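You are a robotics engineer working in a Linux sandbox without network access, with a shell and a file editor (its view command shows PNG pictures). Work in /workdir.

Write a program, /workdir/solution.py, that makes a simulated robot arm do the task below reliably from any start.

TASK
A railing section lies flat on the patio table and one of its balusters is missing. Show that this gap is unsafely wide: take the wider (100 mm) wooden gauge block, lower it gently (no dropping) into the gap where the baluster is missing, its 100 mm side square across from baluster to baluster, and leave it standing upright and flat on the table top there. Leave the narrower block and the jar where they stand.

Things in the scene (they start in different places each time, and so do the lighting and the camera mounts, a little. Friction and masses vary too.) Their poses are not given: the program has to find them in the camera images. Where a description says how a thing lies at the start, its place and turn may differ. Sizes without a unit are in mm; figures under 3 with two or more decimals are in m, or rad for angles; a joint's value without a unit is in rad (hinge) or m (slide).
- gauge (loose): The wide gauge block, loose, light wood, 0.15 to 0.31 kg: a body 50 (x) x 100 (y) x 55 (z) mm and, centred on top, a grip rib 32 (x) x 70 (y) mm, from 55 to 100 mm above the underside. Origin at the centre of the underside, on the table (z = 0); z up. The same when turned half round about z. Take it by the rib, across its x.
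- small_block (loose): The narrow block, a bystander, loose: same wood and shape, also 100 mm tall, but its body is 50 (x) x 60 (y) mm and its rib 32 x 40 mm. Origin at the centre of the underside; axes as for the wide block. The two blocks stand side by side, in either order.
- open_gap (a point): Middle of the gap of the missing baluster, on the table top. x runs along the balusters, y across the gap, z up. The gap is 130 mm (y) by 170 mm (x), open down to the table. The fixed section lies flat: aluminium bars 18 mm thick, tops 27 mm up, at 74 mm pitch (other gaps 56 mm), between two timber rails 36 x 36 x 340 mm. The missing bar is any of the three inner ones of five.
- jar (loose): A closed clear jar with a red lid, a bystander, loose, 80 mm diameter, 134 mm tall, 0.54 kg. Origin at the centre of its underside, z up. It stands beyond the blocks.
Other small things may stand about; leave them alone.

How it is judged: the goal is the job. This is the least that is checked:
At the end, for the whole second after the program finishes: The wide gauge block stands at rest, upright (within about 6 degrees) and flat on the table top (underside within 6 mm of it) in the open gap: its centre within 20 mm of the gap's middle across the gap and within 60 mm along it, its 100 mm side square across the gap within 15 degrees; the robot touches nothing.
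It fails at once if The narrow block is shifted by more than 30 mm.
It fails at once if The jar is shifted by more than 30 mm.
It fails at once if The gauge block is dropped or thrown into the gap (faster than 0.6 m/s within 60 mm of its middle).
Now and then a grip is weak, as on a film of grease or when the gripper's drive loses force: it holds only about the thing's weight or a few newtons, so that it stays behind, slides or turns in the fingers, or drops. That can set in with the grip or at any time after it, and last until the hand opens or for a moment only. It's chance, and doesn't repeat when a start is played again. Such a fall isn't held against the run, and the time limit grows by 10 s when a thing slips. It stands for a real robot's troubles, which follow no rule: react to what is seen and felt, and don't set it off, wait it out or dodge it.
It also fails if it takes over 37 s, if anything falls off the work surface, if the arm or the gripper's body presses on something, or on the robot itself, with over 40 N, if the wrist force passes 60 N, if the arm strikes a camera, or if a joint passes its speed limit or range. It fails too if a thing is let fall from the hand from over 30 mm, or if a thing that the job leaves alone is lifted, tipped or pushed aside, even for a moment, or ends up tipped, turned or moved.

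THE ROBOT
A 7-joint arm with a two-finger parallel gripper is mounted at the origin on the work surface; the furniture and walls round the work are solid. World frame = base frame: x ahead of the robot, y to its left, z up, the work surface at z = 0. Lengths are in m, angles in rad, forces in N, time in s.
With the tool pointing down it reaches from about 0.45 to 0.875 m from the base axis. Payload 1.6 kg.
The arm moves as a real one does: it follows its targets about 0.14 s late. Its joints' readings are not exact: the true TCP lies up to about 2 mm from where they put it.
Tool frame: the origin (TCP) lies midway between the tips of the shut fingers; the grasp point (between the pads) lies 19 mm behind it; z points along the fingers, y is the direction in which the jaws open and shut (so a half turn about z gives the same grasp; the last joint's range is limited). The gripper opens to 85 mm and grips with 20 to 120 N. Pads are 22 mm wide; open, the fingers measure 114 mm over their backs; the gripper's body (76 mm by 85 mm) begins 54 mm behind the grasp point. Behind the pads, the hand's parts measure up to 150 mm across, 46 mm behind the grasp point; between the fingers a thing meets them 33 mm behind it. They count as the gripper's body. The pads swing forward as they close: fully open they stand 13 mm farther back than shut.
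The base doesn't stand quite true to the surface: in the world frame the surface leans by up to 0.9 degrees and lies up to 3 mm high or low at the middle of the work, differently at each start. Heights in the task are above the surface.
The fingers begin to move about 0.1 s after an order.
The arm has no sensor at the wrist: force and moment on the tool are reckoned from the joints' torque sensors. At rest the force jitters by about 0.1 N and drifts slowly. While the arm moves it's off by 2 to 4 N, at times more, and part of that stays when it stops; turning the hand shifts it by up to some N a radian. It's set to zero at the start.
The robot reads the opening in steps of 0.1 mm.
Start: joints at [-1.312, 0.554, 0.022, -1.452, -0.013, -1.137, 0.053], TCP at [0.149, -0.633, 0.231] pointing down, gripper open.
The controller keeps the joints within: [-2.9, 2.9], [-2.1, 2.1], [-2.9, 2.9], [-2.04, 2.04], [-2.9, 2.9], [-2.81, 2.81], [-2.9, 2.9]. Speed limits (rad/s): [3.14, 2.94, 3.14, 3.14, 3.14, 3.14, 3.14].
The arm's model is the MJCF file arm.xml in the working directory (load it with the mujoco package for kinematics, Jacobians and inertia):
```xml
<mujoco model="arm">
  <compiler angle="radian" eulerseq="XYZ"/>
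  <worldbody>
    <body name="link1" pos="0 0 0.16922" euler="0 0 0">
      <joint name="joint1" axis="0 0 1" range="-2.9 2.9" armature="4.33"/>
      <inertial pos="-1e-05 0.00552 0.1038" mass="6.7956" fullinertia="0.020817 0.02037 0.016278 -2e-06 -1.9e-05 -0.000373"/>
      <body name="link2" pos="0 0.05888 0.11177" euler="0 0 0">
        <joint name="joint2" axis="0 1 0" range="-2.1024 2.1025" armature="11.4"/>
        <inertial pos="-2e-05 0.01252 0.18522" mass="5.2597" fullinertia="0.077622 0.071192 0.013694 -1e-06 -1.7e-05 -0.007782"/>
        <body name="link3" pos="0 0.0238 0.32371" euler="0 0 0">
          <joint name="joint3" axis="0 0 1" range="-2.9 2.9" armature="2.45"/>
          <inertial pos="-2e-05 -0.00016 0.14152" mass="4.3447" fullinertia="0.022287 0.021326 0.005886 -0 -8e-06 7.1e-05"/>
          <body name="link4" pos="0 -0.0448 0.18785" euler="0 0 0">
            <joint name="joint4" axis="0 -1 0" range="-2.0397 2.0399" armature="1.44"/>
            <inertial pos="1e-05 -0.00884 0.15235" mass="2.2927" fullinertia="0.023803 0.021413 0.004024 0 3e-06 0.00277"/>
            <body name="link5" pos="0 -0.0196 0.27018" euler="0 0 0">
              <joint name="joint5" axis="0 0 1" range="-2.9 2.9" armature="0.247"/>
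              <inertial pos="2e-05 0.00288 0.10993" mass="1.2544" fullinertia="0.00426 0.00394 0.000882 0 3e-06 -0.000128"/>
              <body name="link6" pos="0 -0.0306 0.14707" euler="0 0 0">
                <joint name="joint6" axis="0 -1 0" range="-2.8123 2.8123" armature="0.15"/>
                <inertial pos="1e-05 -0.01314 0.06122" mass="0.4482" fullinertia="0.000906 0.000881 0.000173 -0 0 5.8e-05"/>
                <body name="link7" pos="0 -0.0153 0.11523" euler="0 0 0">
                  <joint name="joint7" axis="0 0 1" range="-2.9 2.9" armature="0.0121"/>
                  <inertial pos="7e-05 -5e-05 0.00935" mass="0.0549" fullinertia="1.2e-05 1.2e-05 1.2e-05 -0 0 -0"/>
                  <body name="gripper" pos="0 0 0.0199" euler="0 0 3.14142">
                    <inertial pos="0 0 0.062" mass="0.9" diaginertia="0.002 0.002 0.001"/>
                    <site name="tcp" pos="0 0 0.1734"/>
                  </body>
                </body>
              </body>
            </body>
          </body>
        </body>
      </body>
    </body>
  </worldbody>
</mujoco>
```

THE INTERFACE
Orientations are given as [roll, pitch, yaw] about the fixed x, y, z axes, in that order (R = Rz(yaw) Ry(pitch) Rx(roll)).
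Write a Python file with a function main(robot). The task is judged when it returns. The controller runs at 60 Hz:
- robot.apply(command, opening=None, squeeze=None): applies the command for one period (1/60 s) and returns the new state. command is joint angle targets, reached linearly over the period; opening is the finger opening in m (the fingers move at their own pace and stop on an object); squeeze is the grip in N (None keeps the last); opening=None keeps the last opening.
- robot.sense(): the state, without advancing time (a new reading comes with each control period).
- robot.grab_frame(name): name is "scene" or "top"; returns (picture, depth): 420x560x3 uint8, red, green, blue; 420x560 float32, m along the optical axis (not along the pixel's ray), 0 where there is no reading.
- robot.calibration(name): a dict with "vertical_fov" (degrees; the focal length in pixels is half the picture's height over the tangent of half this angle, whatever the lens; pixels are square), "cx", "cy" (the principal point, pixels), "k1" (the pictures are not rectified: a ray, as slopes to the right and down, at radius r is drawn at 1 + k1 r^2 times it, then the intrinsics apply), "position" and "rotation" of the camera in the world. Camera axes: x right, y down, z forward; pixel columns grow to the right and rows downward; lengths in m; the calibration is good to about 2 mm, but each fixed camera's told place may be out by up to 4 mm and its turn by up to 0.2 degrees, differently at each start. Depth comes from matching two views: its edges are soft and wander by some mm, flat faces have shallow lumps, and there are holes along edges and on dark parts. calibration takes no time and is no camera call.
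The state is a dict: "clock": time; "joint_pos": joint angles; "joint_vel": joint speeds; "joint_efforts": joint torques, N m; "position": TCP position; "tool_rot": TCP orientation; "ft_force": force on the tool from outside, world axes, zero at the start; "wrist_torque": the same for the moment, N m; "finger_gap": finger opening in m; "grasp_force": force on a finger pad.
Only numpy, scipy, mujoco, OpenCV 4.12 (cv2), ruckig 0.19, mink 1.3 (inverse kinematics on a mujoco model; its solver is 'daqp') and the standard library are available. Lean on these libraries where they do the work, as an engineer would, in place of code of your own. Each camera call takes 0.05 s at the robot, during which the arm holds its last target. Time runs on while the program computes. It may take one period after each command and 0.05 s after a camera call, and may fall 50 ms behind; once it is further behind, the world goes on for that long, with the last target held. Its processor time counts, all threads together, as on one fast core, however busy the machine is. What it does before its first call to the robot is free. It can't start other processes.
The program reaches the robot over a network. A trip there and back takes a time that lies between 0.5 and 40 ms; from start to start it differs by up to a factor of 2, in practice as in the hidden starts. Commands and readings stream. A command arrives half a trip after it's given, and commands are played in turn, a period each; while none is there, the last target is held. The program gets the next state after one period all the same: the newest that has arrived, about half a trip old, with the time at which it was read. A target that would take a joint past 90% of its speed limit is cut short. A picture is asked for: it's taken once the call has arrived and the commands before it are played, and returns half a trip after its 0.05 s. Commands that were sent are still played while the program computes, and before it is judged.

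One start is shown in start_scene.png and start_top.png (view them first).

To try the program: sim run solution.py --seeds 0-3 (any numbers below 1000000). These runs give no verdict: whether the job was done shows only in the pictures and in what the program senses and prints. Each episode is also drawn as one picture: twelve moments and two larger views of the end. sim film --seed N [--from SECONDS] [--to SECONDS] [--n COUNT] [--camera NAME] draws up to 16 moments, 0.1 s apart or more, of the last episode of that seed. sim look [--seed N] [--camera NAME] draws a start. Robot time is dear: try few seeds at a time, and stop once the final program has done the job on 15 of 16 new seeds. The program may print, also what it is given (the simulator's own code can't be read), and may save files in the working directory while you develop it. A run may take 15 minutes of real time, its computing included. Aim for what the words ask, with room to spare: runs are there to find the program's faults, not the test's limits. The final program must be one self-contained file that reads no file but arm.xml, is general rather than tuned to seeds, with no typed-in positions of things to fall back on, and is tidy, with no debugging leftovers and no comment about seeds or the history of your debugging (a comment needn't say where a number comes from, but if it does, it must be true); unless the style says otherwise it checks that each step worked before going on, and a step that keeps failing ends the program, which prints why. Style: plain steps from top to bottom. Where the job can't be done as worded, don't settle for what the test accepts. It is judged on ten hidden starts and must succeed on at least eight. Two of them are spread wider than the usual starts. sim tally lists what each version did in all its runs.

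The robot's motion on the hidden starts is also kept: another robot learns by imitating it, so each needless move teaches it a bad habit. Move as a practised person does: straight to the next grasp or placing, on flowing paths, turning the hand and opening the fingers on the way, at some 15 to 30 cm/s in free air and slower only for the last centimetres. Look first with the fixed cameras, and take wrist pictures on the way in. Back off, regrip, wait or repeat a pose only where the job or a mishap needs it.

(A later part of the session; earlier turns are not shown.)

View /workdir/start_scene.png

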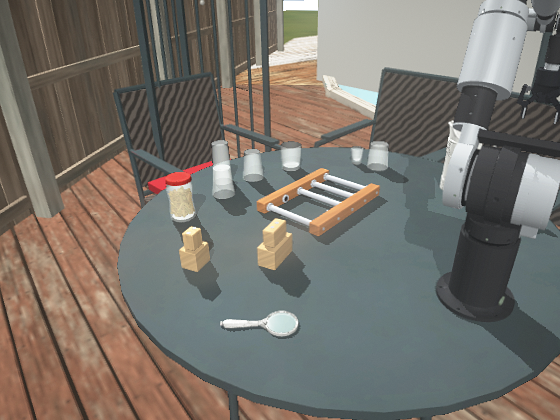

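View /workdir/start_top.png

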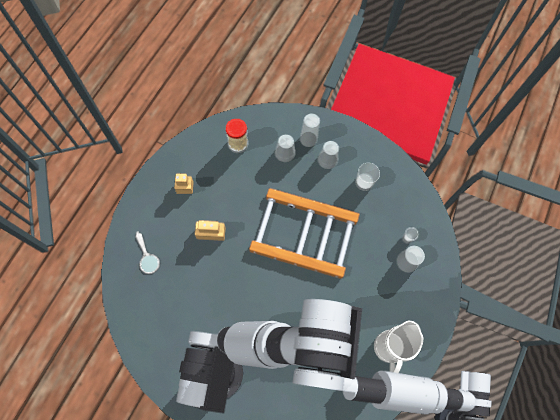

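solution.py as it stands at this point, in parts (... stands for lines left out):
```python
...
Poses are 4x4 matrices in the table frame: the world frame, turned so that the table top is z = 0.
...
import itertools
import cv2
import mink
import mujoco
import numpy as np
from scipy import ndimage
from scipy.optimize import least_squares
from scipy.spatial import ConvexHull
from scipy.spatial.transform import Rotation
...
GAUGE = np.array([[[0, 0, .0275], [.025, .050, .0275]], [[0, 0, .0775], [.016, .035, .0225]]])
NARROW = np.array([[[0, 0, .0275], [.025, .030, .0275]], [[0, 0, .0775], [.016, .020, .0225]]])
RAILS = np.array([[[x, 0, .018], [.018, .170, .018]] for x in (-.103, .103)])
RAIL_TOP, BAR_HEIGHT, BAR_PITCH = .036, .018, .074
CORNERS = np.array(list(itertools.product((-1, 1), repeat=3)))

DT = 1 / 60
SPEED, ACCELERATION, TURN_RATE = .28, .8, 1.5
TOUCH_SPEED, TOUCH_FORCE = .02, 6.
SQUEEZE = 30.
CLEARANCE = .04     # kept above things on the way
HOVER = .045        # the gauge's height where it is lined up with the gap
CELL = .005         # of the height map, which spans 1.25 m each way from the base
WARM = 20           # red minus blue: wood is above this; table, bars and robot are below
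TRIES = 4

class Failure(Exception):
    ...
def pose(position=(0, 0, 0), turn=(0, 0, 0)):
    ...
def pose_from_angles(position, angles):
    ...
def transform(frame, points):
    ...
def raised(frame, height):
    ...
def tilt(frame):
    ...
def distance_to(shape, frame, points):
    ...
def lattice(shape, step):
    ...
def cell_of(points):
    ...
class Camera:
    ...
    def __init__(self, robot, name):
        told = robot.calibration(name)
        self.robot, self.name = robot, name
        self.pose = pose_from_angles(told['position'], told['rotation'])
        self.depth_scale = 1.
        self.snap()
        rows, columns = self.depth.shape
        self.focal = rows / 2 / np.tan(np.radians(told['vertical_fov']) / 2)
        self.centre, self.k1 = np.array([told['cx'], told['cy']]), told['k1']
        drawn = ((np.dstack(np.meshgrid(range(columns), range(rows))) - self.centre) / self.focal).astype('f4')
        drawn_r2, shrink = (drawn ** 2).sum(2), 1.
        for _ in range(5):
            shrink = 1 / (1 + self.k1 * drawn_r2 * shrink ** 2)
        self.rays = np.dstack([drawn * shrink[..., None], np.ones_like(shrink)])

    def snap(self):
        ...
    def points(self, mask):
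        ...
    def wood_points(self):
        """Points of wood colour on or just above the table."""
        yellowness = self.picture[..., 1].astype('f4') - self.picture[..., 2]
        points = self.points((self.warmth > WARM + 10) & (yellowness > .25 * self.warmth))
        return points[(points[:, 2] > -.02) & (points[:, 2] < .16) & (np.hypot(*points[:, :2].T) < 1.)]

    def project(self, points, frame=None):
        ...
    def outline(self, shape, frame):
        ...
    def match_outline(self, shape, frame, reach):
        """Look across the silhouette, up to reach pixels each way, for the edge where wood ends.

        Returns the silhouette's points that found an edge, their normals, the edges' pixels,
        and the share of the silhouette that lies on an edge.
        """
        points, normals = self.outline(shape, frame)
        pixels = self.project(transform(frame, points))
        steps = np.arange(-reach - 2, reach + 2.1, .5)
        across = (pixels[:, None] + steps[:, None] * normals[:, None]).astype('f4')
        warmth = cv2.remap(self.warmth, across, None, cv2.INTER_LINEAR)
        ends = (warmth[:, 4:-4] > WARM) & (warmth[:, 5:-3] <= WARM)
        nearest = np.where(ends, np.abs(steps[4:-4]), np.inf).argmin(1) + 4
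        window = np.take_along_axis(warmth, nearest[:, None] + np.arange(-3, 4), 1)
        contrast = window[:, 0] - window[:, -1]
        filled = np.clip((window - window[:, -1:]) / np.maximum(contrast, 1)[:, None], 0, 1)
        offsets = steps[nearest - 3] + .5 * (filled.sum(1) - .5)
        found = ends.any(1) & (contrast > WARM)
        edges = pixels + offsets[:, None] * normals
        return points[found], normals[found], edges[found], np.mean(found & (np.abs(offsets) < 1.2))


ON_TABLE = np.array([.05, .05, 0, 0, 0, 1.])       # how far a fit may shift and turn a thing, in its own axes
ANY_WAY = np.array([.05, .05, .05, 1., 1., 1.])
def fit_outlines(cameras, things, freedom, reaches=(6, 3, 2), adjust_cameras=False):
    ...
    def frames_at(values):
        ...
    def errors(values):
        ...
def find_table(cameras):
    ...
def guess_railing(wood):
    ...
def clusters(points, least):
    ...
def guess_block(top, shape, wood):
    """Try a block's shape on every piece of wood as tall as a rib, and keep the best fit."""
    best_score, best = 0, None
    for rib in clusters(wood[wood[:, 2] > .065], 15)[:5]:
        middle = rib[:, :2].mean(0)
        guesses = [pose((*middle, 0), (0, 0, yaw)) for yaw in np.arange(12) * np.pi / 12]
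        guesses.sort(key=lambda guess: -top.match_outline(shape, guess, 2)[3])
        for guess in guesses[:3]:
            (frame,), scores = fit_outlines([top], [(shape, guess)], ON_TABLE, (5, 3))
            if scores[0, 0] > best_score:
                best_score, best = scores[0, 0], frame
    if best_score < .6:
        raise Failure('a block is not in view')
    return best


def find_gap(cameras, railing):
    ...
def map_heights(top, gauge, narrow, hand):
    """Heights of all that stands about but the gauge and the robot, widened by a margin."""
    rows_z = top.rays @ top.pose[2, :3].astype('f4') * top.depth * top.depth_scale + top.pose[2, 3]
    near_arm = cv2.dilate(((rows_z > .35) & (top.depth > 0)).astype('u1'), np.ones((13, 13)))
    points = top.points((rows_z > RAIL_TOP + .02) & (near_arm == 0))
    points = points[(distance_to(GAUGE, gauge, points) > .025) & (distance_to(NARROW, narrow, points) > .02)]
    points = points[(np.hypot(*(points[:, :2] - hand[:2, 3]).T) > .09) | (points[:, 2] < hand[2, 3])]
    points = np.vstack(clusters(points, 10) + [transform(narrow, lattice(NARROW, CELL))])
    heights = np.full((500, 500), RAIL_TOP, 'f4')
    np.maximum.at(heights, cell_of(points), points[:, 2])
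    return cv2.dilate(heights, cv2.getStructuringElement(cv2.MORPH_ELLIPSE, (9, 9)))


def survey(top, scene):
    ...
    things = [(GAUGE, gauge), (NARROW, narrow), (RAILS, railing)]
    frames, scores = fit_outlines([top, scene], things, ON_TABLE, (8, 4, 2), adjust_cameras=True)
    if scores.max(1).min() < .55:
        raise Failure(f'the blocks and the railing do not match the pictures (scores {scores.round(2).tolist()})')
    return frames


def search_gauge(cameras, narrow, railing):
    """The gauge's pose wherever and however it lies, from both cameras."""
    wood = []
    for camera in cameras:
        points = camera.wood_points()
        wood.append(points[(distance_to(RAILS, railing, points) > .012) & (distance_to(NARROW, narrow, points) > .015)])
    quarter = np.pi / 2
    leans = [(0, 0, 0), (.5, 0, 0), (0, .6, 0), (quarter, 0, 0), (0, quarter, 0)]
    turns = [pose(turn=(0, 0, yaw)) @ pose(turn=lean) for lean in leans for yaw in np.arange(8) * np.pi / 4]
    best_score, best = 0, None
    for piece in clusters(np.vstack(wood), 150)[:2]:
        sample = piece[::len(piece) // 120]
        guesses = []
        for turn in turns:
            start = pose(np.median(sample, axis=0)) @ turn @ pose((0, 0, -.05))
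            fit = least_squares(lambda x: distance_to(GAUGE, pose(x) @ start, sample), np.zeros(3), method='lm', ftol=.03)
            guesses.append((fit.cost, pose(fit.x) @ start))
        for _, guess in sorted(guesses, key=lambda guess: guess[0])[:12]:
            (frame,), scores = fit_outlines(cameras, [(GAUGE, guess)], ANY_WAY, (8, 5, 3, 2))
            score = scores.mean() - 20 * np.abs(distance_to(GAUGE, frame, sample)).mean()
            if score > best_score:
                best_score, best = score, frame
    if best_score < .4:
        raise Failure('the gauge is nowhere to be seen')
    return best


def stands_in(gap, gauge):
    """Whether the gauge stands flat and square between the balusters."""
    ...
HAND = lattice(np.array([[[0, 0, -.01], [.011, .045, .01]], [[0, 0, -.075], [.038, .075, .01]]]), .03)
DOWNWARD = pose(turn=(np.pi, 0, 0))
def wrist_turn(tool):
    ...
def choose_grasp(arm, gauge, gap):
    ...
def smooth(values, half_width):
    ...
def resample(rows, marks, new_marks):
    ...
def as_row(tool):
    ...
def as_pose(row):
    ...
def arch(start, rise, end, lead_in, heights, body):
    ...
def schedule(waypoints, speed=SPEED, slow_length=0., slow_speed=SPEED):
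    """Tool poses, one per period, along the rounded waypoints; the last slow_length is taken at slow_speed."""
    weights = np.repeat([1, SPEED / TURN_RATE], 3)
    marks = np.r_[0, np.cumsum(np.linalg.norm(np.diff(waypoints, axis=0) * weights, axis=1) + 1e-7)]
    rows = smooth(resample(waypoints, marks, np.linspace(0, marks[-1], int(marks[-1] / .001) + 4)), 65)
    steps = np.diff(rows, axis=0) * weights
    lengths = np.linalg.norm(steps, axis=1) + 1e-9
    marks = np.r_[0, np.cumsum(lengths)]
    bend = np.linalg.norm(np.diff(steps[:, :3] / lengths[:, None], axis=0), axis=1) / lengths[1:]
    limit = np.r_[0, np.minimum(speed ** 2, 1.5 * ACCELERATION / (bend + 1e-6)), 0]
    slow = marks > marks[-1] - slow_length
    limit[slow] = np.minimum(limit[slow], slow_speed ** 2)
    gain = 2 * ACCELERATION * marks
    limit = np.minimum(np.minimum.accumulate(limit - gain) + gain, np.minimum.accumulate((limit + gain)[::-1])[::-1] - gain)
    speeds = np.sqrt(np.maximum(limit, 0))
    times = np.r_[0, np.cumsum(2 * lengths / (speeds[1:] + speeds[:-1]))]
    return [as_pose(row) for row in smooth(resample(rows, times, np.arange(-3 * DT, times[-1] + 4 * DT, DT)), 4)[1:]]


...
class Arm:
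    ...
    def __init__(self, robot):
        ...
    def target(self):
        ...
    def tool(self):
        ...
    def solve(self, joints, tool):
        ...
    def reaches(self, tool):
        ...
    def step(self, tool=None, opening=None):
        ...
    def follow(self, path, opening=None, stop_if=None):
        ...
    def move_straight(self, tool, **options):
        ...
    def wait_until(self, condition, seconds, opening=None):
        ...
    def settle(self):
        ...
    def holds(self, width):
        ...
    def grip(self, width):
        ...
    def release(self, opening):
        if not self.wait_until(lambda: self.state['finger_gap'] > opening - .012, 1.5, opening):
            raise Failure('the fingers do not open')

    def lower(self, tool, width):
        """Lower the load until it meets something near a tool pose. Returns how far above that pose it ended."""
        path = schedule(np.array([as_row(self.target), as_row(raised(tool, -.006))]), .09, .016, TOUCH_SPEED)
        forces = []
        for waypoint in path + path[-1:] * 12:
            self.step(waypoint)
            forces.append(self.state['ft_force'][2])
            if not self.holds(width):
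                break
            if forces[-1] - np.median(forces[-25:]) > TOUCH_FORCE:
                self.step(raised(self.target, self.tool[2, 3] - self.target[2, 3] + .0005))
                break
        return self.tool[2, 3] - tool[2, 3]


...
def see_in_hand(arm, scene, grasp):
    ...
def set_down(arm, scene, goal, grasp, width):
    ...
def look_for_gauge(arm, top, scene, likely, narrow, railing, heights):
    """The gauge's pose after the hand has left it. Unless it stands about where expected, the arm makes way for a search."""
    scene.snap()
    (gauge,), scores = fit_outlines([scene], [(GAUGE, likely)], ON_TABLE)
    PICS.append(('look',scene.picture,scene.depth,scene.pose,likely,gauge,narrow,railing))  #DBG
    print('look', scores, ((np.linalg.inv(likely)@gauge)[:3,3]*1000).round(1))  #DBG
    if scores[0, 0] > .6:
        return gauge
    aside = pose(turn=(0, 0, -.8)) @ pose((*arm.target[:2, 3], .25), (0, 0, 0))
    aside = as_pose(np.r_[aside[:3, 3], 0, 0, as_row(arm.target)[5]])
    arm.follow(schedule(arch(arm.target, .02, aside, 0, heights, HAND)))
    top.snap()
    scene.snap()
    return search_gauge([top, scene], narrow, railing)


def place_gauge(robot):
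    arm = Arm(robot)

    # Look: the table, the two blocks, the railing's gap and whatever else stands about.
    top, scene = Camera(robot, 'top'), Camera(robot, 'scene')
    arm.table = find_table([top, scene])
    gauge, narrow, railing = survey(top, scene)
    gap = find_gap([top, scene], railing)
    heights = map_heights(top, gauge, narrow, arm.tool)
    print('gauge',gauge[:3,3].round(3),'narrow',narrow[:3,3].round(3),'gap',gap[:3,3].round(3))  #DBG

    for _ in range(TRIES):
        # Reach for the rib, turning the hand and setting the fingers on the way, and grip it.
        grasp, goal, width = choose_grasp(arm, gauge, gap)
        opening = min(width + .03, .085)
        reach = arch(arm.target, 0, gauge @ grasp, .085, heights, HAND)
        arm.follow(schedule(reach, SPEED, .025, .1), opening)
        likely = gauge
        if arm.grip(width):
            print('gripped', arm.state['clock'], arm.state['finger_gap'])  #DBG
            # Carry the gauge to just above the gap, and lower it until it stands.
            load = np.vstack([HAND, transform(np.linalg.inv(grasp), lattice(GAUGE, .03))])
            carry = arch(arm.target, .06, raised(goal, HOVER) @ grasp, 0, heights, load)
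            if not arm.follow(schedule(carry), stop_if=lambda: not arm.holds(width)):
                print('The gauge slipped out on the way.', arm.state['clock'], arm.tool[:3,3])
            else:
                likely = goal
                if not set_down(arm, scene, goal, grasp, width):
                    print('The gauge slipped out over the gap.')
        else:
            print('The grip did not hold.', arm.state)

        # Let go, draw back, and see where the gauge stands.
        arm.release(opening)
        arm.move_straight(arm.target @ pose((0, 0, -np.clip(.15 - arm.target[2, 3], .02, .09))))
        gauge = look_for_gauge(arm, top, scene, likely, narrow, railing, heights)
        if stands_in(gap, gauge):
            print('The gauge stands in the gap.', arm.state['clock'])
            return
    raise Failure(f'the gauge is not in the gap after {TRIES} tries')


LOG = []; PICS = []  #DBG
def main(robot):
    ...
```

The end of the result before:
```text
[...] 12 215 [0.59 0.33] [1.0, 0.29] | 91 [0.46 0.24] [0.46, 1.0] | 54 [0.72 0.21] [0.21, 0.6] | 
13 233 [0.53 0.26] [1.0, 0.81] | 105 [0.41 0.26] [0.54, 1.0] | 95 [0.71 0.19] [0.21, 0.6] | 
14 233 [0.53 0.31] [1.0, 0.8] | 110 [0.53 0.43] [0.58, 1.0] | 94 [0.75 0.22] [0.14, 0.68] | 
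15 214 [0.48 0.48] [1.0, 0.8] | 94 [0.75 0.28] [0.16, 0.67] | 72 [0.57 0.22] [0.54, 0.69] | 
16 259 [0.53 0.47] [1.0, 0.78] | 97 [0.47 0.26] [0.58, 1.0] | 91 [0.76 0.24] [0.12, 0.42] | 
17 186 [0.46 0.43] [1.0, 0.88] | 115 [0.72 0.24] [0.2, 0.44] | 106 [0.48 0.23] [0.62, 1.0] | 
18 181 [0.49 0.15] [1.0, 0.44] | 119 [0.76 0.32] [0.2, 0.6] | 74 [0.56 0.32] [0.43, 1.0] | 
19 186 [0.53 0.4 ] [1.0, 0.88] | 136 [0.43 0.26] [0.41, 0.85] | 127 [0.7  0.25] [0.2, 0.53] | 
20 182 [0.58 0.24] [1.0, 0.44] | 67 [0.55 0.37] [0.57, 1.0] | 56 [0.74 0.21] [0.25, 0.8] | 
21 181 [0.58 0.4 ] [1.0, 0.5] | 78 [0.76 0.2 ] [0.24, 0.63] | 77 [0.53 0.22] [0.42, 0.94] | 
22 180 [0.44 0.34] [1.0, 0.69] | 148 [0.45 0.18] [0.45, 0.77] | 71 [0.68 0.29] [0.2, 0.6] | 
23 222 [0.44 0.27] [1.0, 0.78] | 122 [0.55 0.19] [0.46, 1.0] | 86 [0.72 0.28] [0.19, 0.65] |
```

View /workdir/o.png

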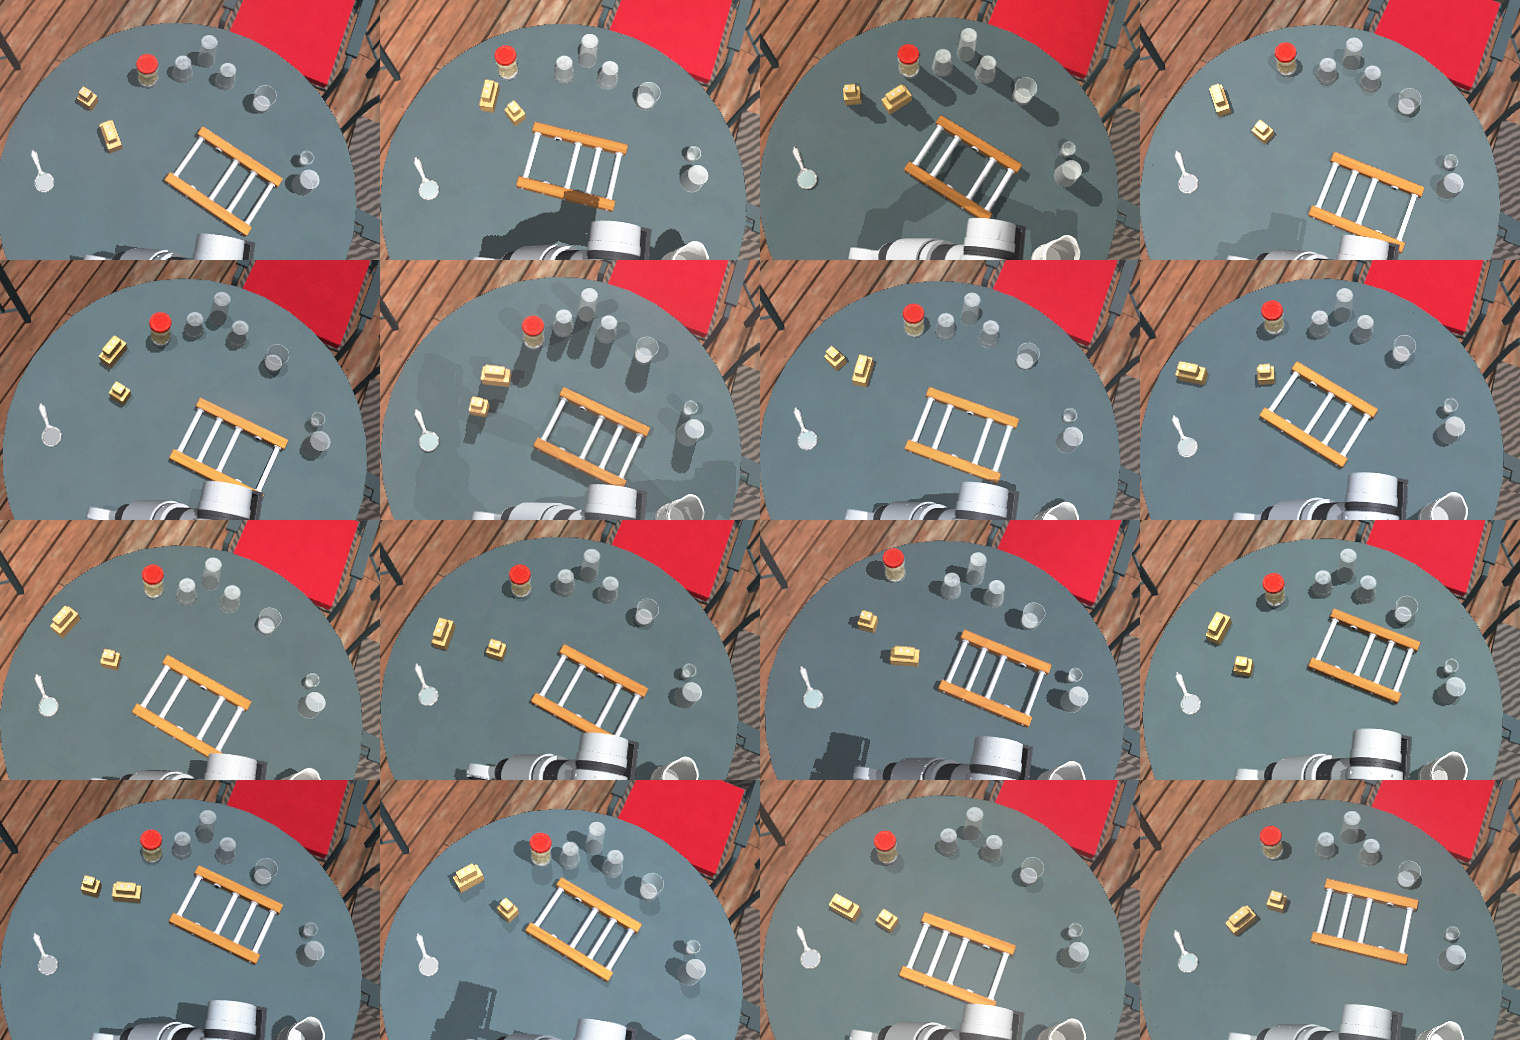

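```bash
cd /workdir; python - <<'E'
s=open('solution.py').read()
def rep(a,b):
    global s
    assert s.count(a)==1,a
    s=s.replace(a,b)
rep("""        middle = rib[:, :2].mean(0)
        guesses = [pose((*middle, 0), (0, 0, yaw)) for yaw in np.arange(12) * np.pi / 12]
        guesses.sort(key=lambda guess: -top.match_outline(shape, guess, 2)[3])
        for guess in guesses[:3]:
            (frame,), scores = fit_outlines([top], [(shape, guess)], ON_TABLE, (5, 3))
""","""        for yaw in np.arange(6) * np.pi / 6:
            guess = pose((*rib[:, :2].mean(0), 0), (0, 0, yaw))
            (frame,), scores = fit_outlines([top], [(shape, guess)], ON_TABLE)
""")
rep('''        """Points of wood colour on or just above the table."""
        yellowness = self.picture[..., 1].astype('f4') - self.picture[..., 2]
        points = self.points((self.warmth > WARM + 10) & (yellowness > .25 * self.warmth))
        return points[(points[:, 2] > -.02) & (points[:, 2] < .16) & (np.hypot(*points[:, :2].T) < 1.)]
''','''        """Points of wood colour on or just above the table, without what is under the jar's red lid."""
        warm = self.warmth > WARM + 10
        red = self.picture[..., 1].astype('f4') - self.picture[..., 2] < .25 * self.warmth
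        wood, lid = [points[(points[:, 2] > lowest) & (points[:, 2] < .17) & (np.hypot(*points[:, :2].T) < 1.)]
                     for points, lowest in ((self.points(warm & ~red), -.02), (self.points(warm & red), .11))]
        for jar in clusters(lid, 50)[:1]:
            wood = wood[np.hypot(*(wood[:, :2] - np.median(jar[:, :2], axis=0)).T) > .055]
        return wood

    def mask(self, shape, frame, height):
        """From now on, ignore outline that lies over this shape in the picture and is lower than height."""
        for centre, half in shape:
            corners = self.project(transform(frame, centre + CORNERS * (half + .002)))
            cv2.fillConvexPoly(self.masked_below, cv2.convexHull(corners.round().astype('i4')), height)
''')
rep("""        rows, columns = self.depth.shape
""","""        rows, columns = self.depth.shape
        self.masked_below = np.full((rows, columns), -1, 'f4')
""")
rep("""        found = ends.any(1) & (contrast > WARM)
        edges = pixels + offsets[:, None] * normals
        return points[found], normals[found], edges[found], np.mean(found & (np.abs(offsets) < 1.2))
""","""        masked_below = ndimage.map_coordinates(self.masked_below, pixels.T[::-1], order=0)
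        visible = transform(frame, points)[:, 2] > masked_below
        found = visible & ends.any(1) & (contrast > WARM)
        edges = pixels + offsets[:, None] * normals
        score = np.sum(found & (np.abs(offsets) < 1.2)) / max(visible.sum(), 10)
        return points[found], normals[found], edges[found], score
""")
rep("and the share of the silhouette that lies on an edge.","and the share of the unmasked silhouette that lies on an edge.")
rep("""    heights = map_heights(top, gauge, narrow, arm.tool)
""","""    heights = map_heights(top, gauge, narrow, arm.tool)
    mask_bystanders([top, scene], narrow, railing, gap)
""")
rep('''def search_gauge(''','''def mask_bystanders(cameras, narrow, railing, gap):
    """The gauge's outline cannot be made out against other wood, nor behind a baluster."""
    missing = (np.linalg.inv(railing) @ gap)[1, 3]
    bars = np.array([[[0, y, BAR_HEIGHT], [.085, .007, .007]]
                     for y in np.arange(-2, 3) * BAR_PITCH if abs(y - missing) > .01])
    for camera in cameras:
        camera.mask(bars, railing, BAR_HEIGHT)
        camera.mask(RAILS, railing, 1.)
        camera.mask(NARROW, narrow, 1.)


def search_gauge(''')
rep("""        raise Failure('the gauge is nowhere to be seen')
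    return best
""","""        raise Failure('the gauge is nowhere to be seen')
    if tilt(best) < np.radians(10) and best[2, 3] < .008:      # nothing here is low enough to prop it up so little
        upright = pose((*best[:2, 3], 0), (0, 0, np.arctan2(best[1, 0], best[0, 0])))
        (best,), _ = fit_outlines(cameras, [(GAUGE, upright)], ON_TABLE, (3, 2))
    return best
""")
rep("TOUCH_SPEED, TOUCH_FORCE = .02, 6.","TOUCH_SPEED, TOUCH_FORCE = .009, 5.")
rep("SQUEEZE = 30.","SQUEEZE = 25.")
rep("""    slow = marks > marks[-1] - slow_length
    limit[slow] = np.minimum(limit[slow], slow_speed ** 2)
""","""    limit = np.minimum(limit, (slow_speed + 4 * np.maximum(marks[-1] - slow_length - marks, 0)) ** 2)
""")
rep("raised(tool, -.006))]), .09, .016, TOUCH_SPEED)","raised(tool, -.005))]), .1, .008, TOUCH_SPEED)")
rep("schedule(reach, SPEED, .025, .1)","schedule(reach, SPEED, .01, .08)")
rep("opening = min(width + .03, .085)","opening = min(width + .026, .085)")
rep("self.state['finger_gap'] > opening - .012","self.state['finger_gap'] > opening - .008")
rep("""    aside = pose(turn=(0, 0, -.8)) @ pose((*arm.target[:2, 3], .25), (0, 0, 0))
    aside = as_pose(np.r_[aside[:3, 3], 0, 0, as_row(arm.target)[5]])
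""","""    bearing = np.arctan2(arm.target[1, 3], arm.target[0, 3]) - .7
    aside = as_pose(np.array([.55 * np.cos(bearing), .55 * np.sin(bearing), .2, 0, 0, as_row(arm.target)[5]]))
""")
open('solution.py','w').write(s)
E
sed -i "s/    f=lambda/    S.mask_bystanders(cams,n,rl,gap);t3=time.process_time();g2=S.search_gauge(cams,n,rl);print('   search',((g2-g)[:3,3]*1000).round(1),round(S.tilt(g2),2),round(time.process_time()-t3,2));[c.masked_below.fill(-1) for c in cams]\n    f=lambda/" t.py; OMP_NUM_THREADS=1 OPENBLAS_NUM_THREADS=1 python t.py
```

```text
   search [0.  0.1 0. ] 0.0 0.25
[ 0.511  0.304 12.475] [ 0.498  0.419 13.671] [ 0.566 -0.089 10.225] t [0.03 0.17 0.26] Hmax 0.20655014
   [[1.0, 0.98], [1.0, 1.0], [0.87, 0.87]] [-0.68  0.07  0.09 -0.24]
   search [ 0.1 -0.   0. ] 0.0 0.26
[ 0.469  0.248 90.329] [ 0.603  0.356 25.844] [ 0.584 -0.007  1.906] t [0.03 0.17 0.26] Hmax 0.20971105
   [[1.0, 1.0], [1.0, 0.91], [0.85, 0.89]] [ 0.5   0.7  -0.64  0.54]
   search [-0.  0.  0.] 0.0 0.23
[  0.527   0.411 -55.468] [ 0.569  0.209 -2.53 ] [ 0.54   0.041 -9.362] t [0.03 0.16 0.24] Hmax 0.21440592
   [[1.0, 1.0], [1.0, 0.85], [0.88, 0.86]] [ 0.77 -0.86  0.32  2.02]
   search [-0.1  0.   0. ] 0.0 0.25
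[ 0.579  0.206 88.498] [ 0.465  0.38  -0.289] [  0.554  -0.114 -11.127] t [0.03 0.16 0.25] Hmax 0.20906928
   [[1.0, 0.92], [1.0, 1.0], [0.88, 0.86]] [-0.1  -1.24  0.96  0.79]
   search [-0.  0.  0.] 0.0 0.24
[ 0.469  0.366 -4.229] [ 0.519  0.251 26.574] [ 0.518  0.041 -2.846] t [0.03 0.16 0.24] Hmax 0.21690357
   [[1.0, 0.9], [1.0, 0.69], [0.87, 0.88]] [-0.43  0.27 -0.17 -1.19]
   search [-0.1 -0.2  0. ] 0.0 0.23
[  0.479   0.315 114.953] [ 0.499  0.204 20.077] [ 0.652 -0.21  -4.881] t [0.03 0.16 0.24] Hmax 0.21036069
   [[1.0, 0.92], [1.0, 0.89], [0.81, 0.87]] [ 0.06  0.81 -0.6   0.15]
   search [-0.  -0.2  0. ] 0.0 0.24
[  0.591   0.141 -21.756] [ 0.547  0.354 16.298] [ 0.521 -0.125 -9.725] t [0.02 0.15 0.25] Hmax 0.21426123
   [[1.0, 0.95], [1.0, 0.95], [0.87, 0.88]] [-0.4   0.72 -0.43 -1.19]
   search [-0. -0.  0.] 0.0 0.24
[  0.58    0.159 109.313] [0.563 0.342 1.27 ] [ 4.810e-01 -3.000e-03 -6.249e+00] t [0.03 0.22 0.25] Hmax 0.2051486
   [[1.0, 0.93], [0.94, 0.92], [0.85, 0.85]] [ 0.16 -1.19  0.87  0.98]
   search [ 0. -0.  0.] 0.0 0.24
[  0.487   0.242 136.621] [  0.579   0.386 -10.171] [ 0.529 -0.115 -9.407] t [0.03 0.17 0.24] Hmax 0.036
   [[1.0, 0.98], [1.0, 0.97], [0.87, 0.89]] [-1.16 -0.85  0.98 -1.33]
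   search [0. 0. 0.] 0.0 0.23
[  0.627   0.334 102.735] [  0.602   0.219 -28.98 ] [0.494 0.031 8.347] t [0.03 0.16 0.24] Hmax 0.21190882
   [[1.0, 0.84], [0.93, 0.97], [0.87, 0.88]] [-0.42  0.17 -0.05 -0.56]
   search [-0.  0.  0.] 0.0 0.25
[ 0.632  0.212 59.674] [ 0.58   0.368 29.321] [ 0.496 -0.109 -9.015] t [0.03 0.16 0.25] Hmax 0.22911954
   [[1.0, 1.0], [1.0, 0.97], [0.84, 0.89]] [ 0.02 -0.44  0.36 -0.12]
   search [-0.1 -0.   0. ] 0.0 0.24
[  0.553   0.424 136.118] [  0.512   0.226 -14.962] [ 0.452 -0.285  3.47 ] t [0.03 0.22 0.25] Hmax 0.036
   [[1.0, 0.98], [0.94, 0.94], [0.79, 0.85]] [ 0.59 -0.97  0.51  1.34]
   search [-0.  0.  0.] 0.0 0.24
[ 0.599  0.342 80.847] [ 0.472  0.243 -5.375] [ 0.469 -0.258  0.229] t [0.03 0.16 0.24] Hmax 0.036
   [[1.0, 0.92], [1.0, 0.95], [0.75, 0.88]] [-0.21 -0.11  0.14 -0.2 ]
   search [-0. -0.  0.] 0.0 0.24
[ 0.536  0.258 16.515] [ 0.408  0.264 12.865] [ 0.47  -0.068 -3.08 ] t [0.03 0.15 0.25] Hmax 0.21600959
   [[1.0, 0.95], [1.0, 0.93], [0.84, 0.87]] [-0.27 -0.72  0.73  0.31]
   search [ 0. -0.  0.] 0.0 0.24
[  0.539   0.323 101.868] [  0.538   0.436 -17.684] [ 0.482 -0.099  4.837] t [0.03 0.16 0.25] Hmax 0.21063198
   [[1.0, 0.98], [1.0, 1.0], [0.87, 0.87]] [ 0.57  0.25 -0.5   1.26]
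   search [-0. -0.  0.] 0.0 0.23
[0.48  0.482 9.483] [ 0.572  0.23  25.595] [  0.527   0.076 -10.659] t [0.03 0.16 0.24] Hmax 0.20691594
   [[0.96, 1.0], [1.0, 0.82], [0.88, 0.87]] [-0.26 -0.75  0.66  0.8 ]
   search [-0.  0.  0.] 0.0 0.25
[ 0.535  0.471 77.151] [ 0.475  0.254 13.145] [ 0.443 -0.077 -5.368] t [0.03 0.16 0.26] Hmax 0.2038016
   [[0.96, 1.0], [1.0, 0.95], [0.86, 0.9]] [-1.27  0.41  0.06 -1.9 ]
   search [-0.  0.  0.] 0.0 0.25
[ 0.46   0.437 98.694] [0.486 0.234 7.485] [ 0.479 -0.135 -4.063] t [0.03 0.17 0.25] Hmax 0.20864391
   [[0.95, 1.0], [1.0, 0.94], [0.76, 0.9]] [ 0.72 -0.09 -0.1   1.18]
   search [ 0. -0.  0.] 0.0 0.24
[ 0.507  0.152 20.713] [0.568 0.334 8.606] [ 0.582 -0.243  2.069] t [0.03 0.17 0.25] Hmax 0.20857391
   [[1.0, 0.95], [1.0, 0.97], [0.86, 0.88]] [ 0.11  0.95 -0.61 -0.47]
   search [-0. -0.  0.] 0.0 0.25
[ 0.528  0.405 87.58 ] [ 0.43   0.26  15.589] [ 0.639 -0.049 -0.577] t [0.03 0.16 0.26] Hmax 0.20685674
   [[1.0, 1.0], [1.0, 0.95], [0.86, 0.89]] [-0.53 -0.72  0.7  -0.  ]
   search [-0.  0.  0.] 0.0 0.25
[ 0.58   0.235 18.104] [0.551 0.364 7.285] [ 0.656 -0.05  -3.985] t [0.03 0.17 0.25] Hmax 0.21559067
   [[1.0, 1.0], [0.94, 0.98], [0.86, 0.9]] [-1.07 -0.93  1.04 -0.53]
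   search [ 0. -0.  0.] 0.0 0.27
[ 0.581  0.41  57.654] [  0.536   0.221 -18.367] [ 0.608  0.023 -5.648] t [0.03 0.17 0.28] Hmax 0.2153412
   [[1.0, 1.0], [0.94, 0.91], [0.87, 0.88]] [-0.43 -0.92  0.86  0.16]
   search [-0.1  0.   0. ] 0.0 0.25
[ 0.448  0.349 -4.478] [ 0.466  0.19  -9.361] [ 0.445 -0.167  3.506] t [0.03 0.17 0.26] Hmax 0.21354644
   [[1.0, 1.0], [1.0, 0.89], [0.86, 0.87]] [ 0.55  0.98 -0.97  0.36]
   search [0. 0. 0.] 0.0 0.24
[ 0.441  0.271 65.85 ] [0.556 0.187 7.73 ] [ 0.638 -0.2   10.249] t [0.03 0.17 0.25] Hmax 0.20943674
   [[1.0, 0.67], [0.94, 0.67], [0.86, 0.86]] [-0.92 -0.57  0.7  -1.02]
[-0.17044562 -0.20930963  0.20434476  0.04725334] [0.58661837 0.70814444 0.59518888 0.95243988]
```

```bash
cd /workdir; python - <<'E'
exec(open('t.py').read().split('tiles=')[0])
o=[]
for i in(8,11,12,10):
    d=D[i];r=R(d);cams=[S.Camera(r,n) for n in('top','scene')];S.find_table(cams);g,n,rl=S.survey(*cams);H=S.map_heights(cams[0],g,n,S.pose(d['s']['position']))
    o.append(np.hstack([c.picture[...,::-1] for c in cams]+[cv2.resize(cv2.applyColorMap(np.clip(H[::-1,::-1][30:330,100:400]/.3*255,0,255).astype('u1'),cv2.COLORMAP_TURBO),(420,420))]))
cv2.imwrite('o.png',np.vstack(o))
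E
```

View /workdir/o.png

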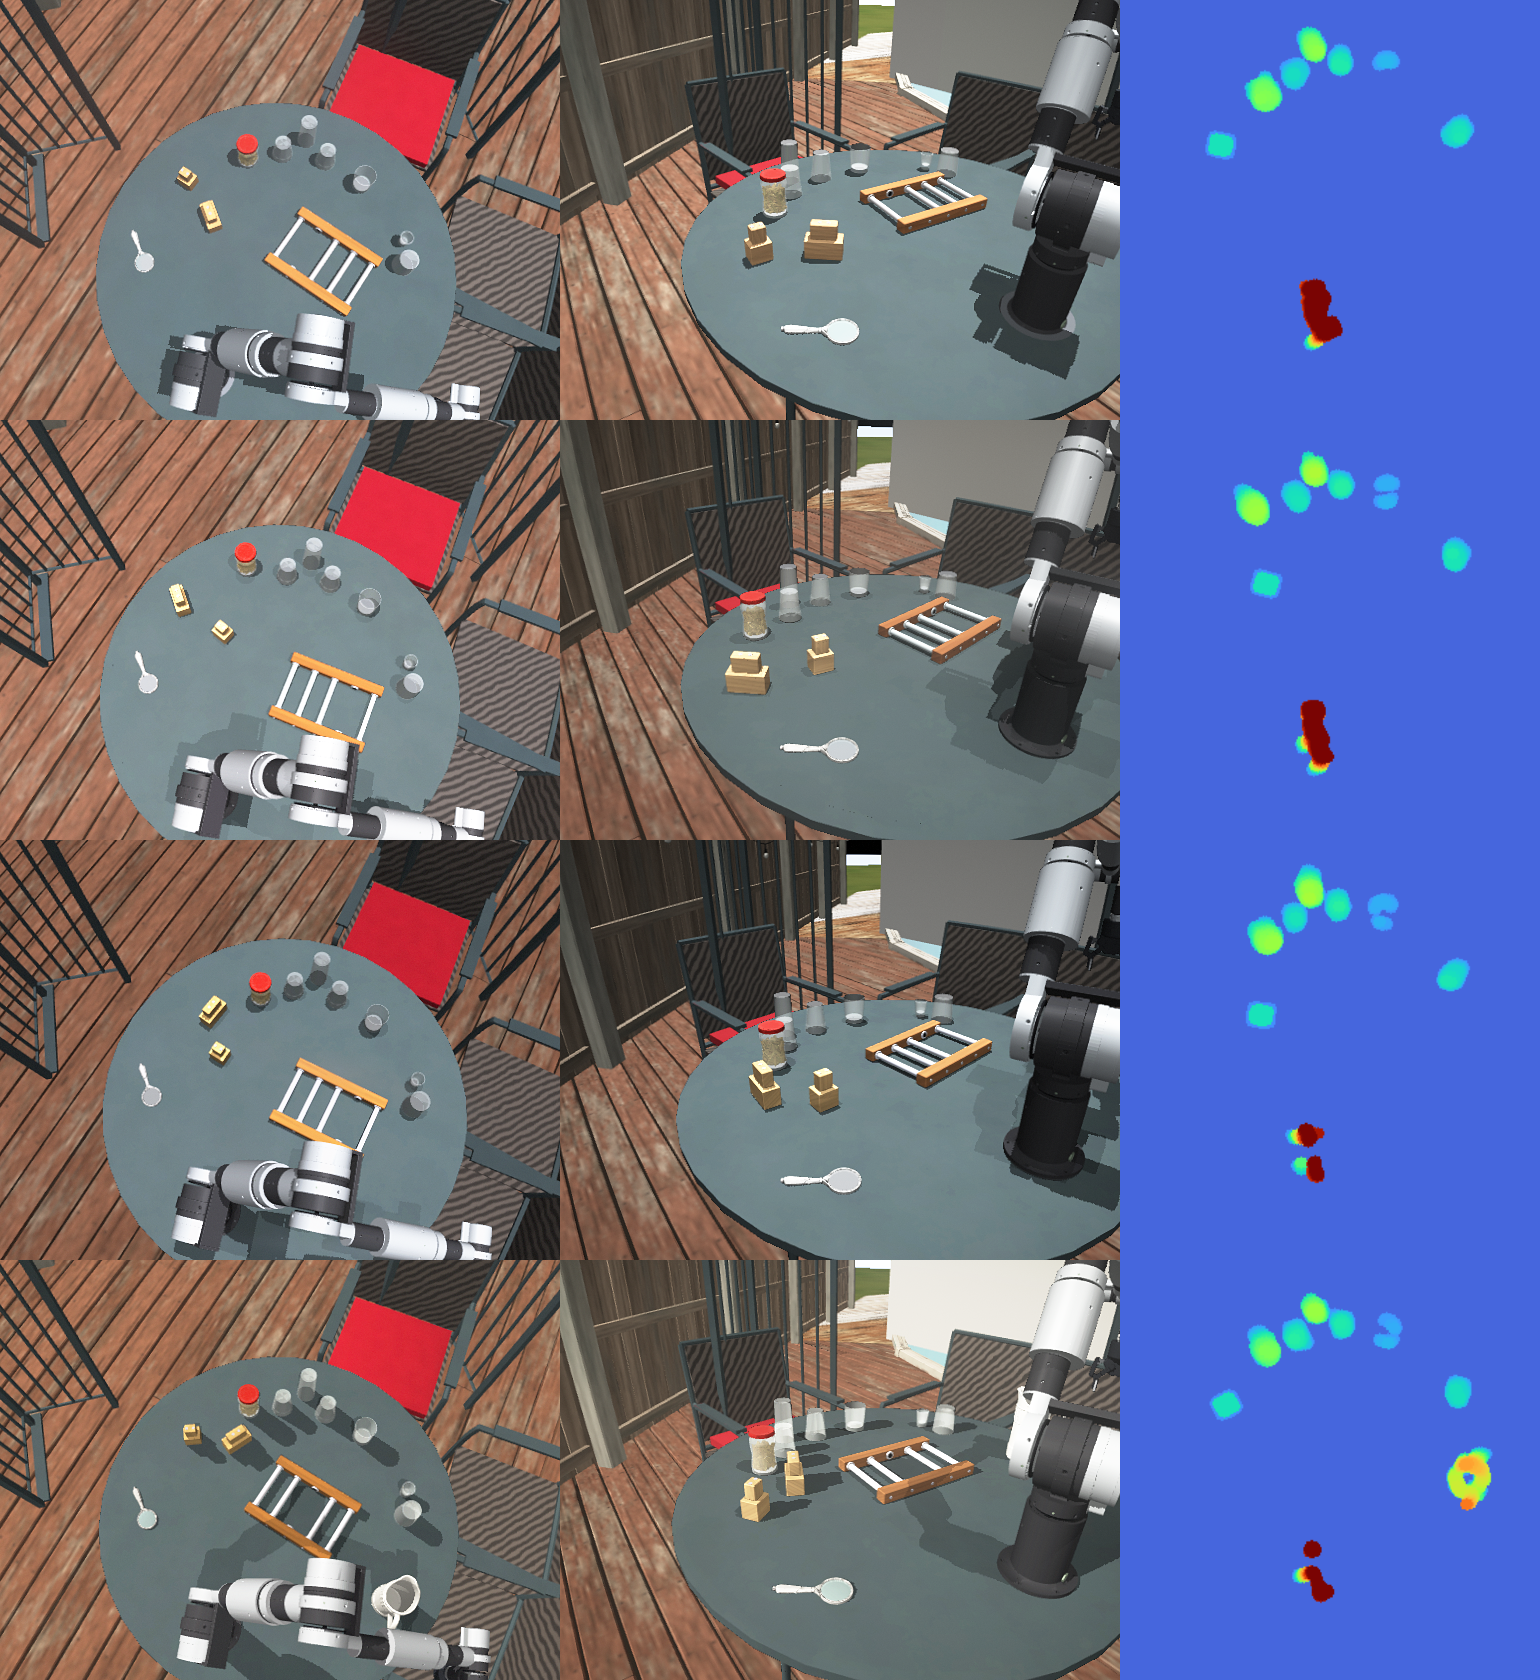

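```bash
cd /workdir; python - <<'E'
s=open('solution.py').read()
a="""    points = np.vstack(clusters(points, 10)"""
s=s.replace(a,"""    points[:, 2] *= 1.1     # soft depth edges make thin rims read low\n"""+a)
open('solution.py','w').write(s)
E
sim run solution.py --seeds 14-15 | grep -v drawn;  sim run solution.py --seeds 21-30 | grep -v drawn
```

```text
seed 14: ran (12.42 s, 0.17 s of it while the program computed)
  peaks (forces smoothed over 0.04 s; joint_speed as a share of its limit): {'wrist_N': 20.96, 'joint_speed': 0.3}
  printed:
    gauge [0.627 0.334 0.   ] narrow [0.601 0.219 0.   ] gap [0.494 0.031 0.   ]
    gripped 5.9833 0.031702
    in hand 8.6 [0.2 3.9 0.2] 1.0 [0.89, 0.89, 0.89]
    lowered 9.9667 0.0005713047992725387
    look [[1.]] [0.8 4.7 0. ]
    The gauge stands in the gap. 11.0167
seed 15: ran (12.72 s, 0.17 s of it while the program computed)
  peaks (forces smoothed over 0.04 s; joint_speed as a share of its limit): {'wrist_N': 12.72, 'joint_speed': 0.22}
  printed:
    gauge [0.479 0.31  0.   ] narrow [0.525 0.217 0.   ] gap [ 0.55  -0.184  0.   ]
    gripped 5.725 0.031702
    in hand 8.8333 [-0.2 -5.1 -2.5] 0.8 [0.9, 0.9, 0.9]
    lowered 10.25 0.0002514370061524815
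    look [[0.94736842]] [-4.7 -1.9  0. ]
    The gauge stands in the gap. 11.3
2 run
seed 21: ran (11.67 s, 0.19 s of it while the program computed)
  peaks (forces smoothed over 0.04 s; joint_speed as a share of its limit): {'wrist_N': 12.27, 'joint_speed': 0.31}
  printed:
    gauge [0.487 0.242 0.   ] narrow [0.579 0.386 0.   ] gap [ 0.529 -0.115  0.   ]
    gripped 5.4083 0.031702
    in hand 7.9583 [0.  0.4 3.2] 0.4 [0.85, 0.81, 0.81]
    lowered 9.225 0.0015349968704920502
    look [[0.94736842]] [-7.2  5.9  0. ]
    The gauge stands in the gap. 10.275
seed 22: ran (14.02 s, 0.27 s of it while the program computed)
  peaks (forces smoothed over 0.04 s; joint_speed as a share of its limit): {'wrist_N': 17.34, 'joint_speed': 0.16}
  printed:
    gauge [0.552 0.425 0.   ] narrow [0.512 0.226 0.   ] gap [ 0.452 -0.285  0.   ]
    gripped 6.4333 0.031702
    in hand 10.2583 [-0.4 -5.1 -2.2] 1.3 [0.82, 0.82, 0.82]
    lowered 11.5583 0.0012760893880772728
    look [[1.]] [-2.5 -2.2  0. ]
    The gauge stands in the gap. 12.6083
seed 23: ran (11.07 s, 0.18 s of it while the program computed)
  peaks (forces smoothed over 0.04 s; joint_speed as a share of its limit): {'wrist_N': 14.28, 'joint_speed': 0.18}
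  printed:
    gauge [0.632 0.212 0.   ] narrow [0.58  0.368 0.   ] gap [ 0.496 -0.109  0.   ]
    gripped 5.5333 0.031702
    in hand 7.8583 [-0. -1. -2.] 3.2 [0.89, 0.89, 0.89]
    lowered 8.6417 0.008423162761799038
    look [[1.]] [ 4.1 -1.9  0. ]
    The gauge stands in the gap. 9.6583
seed 24: ran (13.22 s, 0.19 s of it while the program computed)
  peaks (forces smoothed over 0.04 s; joint_speed as a share of its limit): {'wrist_N': 17.33, 'joint_speed': 0.15}
  printed:
    gauge [0.599 0.342 0.   ] narrow [0.472 0.243 0.   ] gap [ 0.469 -0.258  0.   ]
    gripped 6.0083 0.031702
    in hand 9.275 [-0.1 -2.5 -0.4] 0.3 [0.89, 0.89, 0.89]
    lowered 10.7583 -0.0005014737613660489
    look [[1.]] [-2.3  1.3  0. ]
    The gauge stands in the gap. 11.825
seed 25: ran (11.77 s, 0.17 s of it while the program computed)
  peaks (forces smoothed over 0.04 s; joint_speed as a share of its limit): {'wrist_N': 16.85, 'joint_speed': 0.16}
  printed:
    gauge [0.536 0.258 0.   ] narrow [0.408 0.264 0.   ] gap [ 0.47  -0.068  0.   ]
    gripped 5.6833 0.031702
    in hand 7.8583 [-0.2 -5.1 -1.5] 0.8 [0.89, 0.89, 0.89]
    lowered 9.325 -0.00036817069406114983
    look [[1.]] [-3.8 -1.1  0. ]
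    The gauge stands in the gap. 10.375
seed 26: ran (12.3 s, 0.15 s of it while the program computed)
  peaks (forces smoothed over 0.04 s; joint_speed as a share of its limit): {'wrist_N': 22.72, 'joint_speed': 0.21}
  printed:
    gauge [0.539 0.323 0.   ] narrow [0.538 0.436 0.   ] gap [ 0.482 -0.099  0.   ]
    gripped 5.8333 0.031702
    in hand 8.5 [ 0.   0.9 -1.5] 0.6 [0.87, 0.87, 0.87]
    lowered 9.85 0.0007975336008817641
    look [[1.]] [-0.9  5.2  0. ]
    The gauge stands in the gap. 10.9
seed 27: ran (13.67 s, 0.2 s of it while the program computed)
  peaks (forces smoothed over 0.04 s; joint_speed as a share of its limit): {'wrist_N': 20.81, 'joint_speed': 0.16}
  printed:
    gauge [0.46  0.437 0.   ] narrow [0.486 0.234 0.   ] gap [ 0.479 -0.135  0.   ]
    gripped 6.4167 0.031702
    in hand 9.6583 [0.3 4.6 2.2] 0.6 [0.83, 0.86, 0.86]
    lowered 11.1917 -0.0008813080680116075
    look [[1.]] [1.8 5.1 0. ]
    The gauge stands in the gap. 12.2583
seed 28: ran (13.04 s, 0.21 s of it while the program computed)
  peaks (forces smoothed over 0.04 s; joint_speed as a share of its limit): {'wrist_N': 17.6, 'joint_speed': 0.16}
  printed:
    gauge [0.48  0.482 0.   ] narrow [0.572 0.23  0.   ] gap [0.527 0.076 0.   ]
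    gripped 6.6417 0.031702
    in hand 9.2333 [-0.  -0.9 -0.4] 0.3 [0.8, 0.77, 0.73]
    lowered 10.6167 0.00041057906001121247
    look [[1.]] [-0.9  0.6  0. ]
    The gauge stands in the gap. 11.65
seed 29: ran (13.81 s, 0.21 s of it while the program computed)
  peaks (forces smoothed over 0.04 s; joint_speed as a share of its limit): {'wrist_N': 18.64, 'joint_speed': 0.29}
  printed:
    gauge [0.535 0.471 0.   ] narrow [0.475 0.254 0.   ] gap [ 0.443 -0.077  0.   ]
    gripped 6.675 0.031702
    in hand 9.8 [0.  0.8 2.1] 0.2 [0.9, 0.9, 0.9]
    lowered 11.3333 -0.000951602168938602
    look [[1.]] [1.8 0.9 0. ]
    The gauge stands in the gap. 12.4
seed 30: ran (12.28 s, 0.19 s of it while the program computed)
  peaks (forces smoothed over 0.04 s; joint_speed as a share of its limit): {'wrist_N': 5.31, 'joint_speed': 0.18}
  printed:
    gauge [0.507 0.152 0.   ] narrow [0.568 0.334 0.   ] gap [ 0.582 -0.243  0.   ]
    gripped 5.2083 0.031702
    in hand 7.6583 [-0.1 -2.9 -0.3] 0.1 [0.73, 0.77, 0.77]
    lowered 9.8083 -0.004927103477616039
    look [[1.]] [-2.5  1.4  0. ]
    The gauge stands in the gap. 10.875
10 run
```

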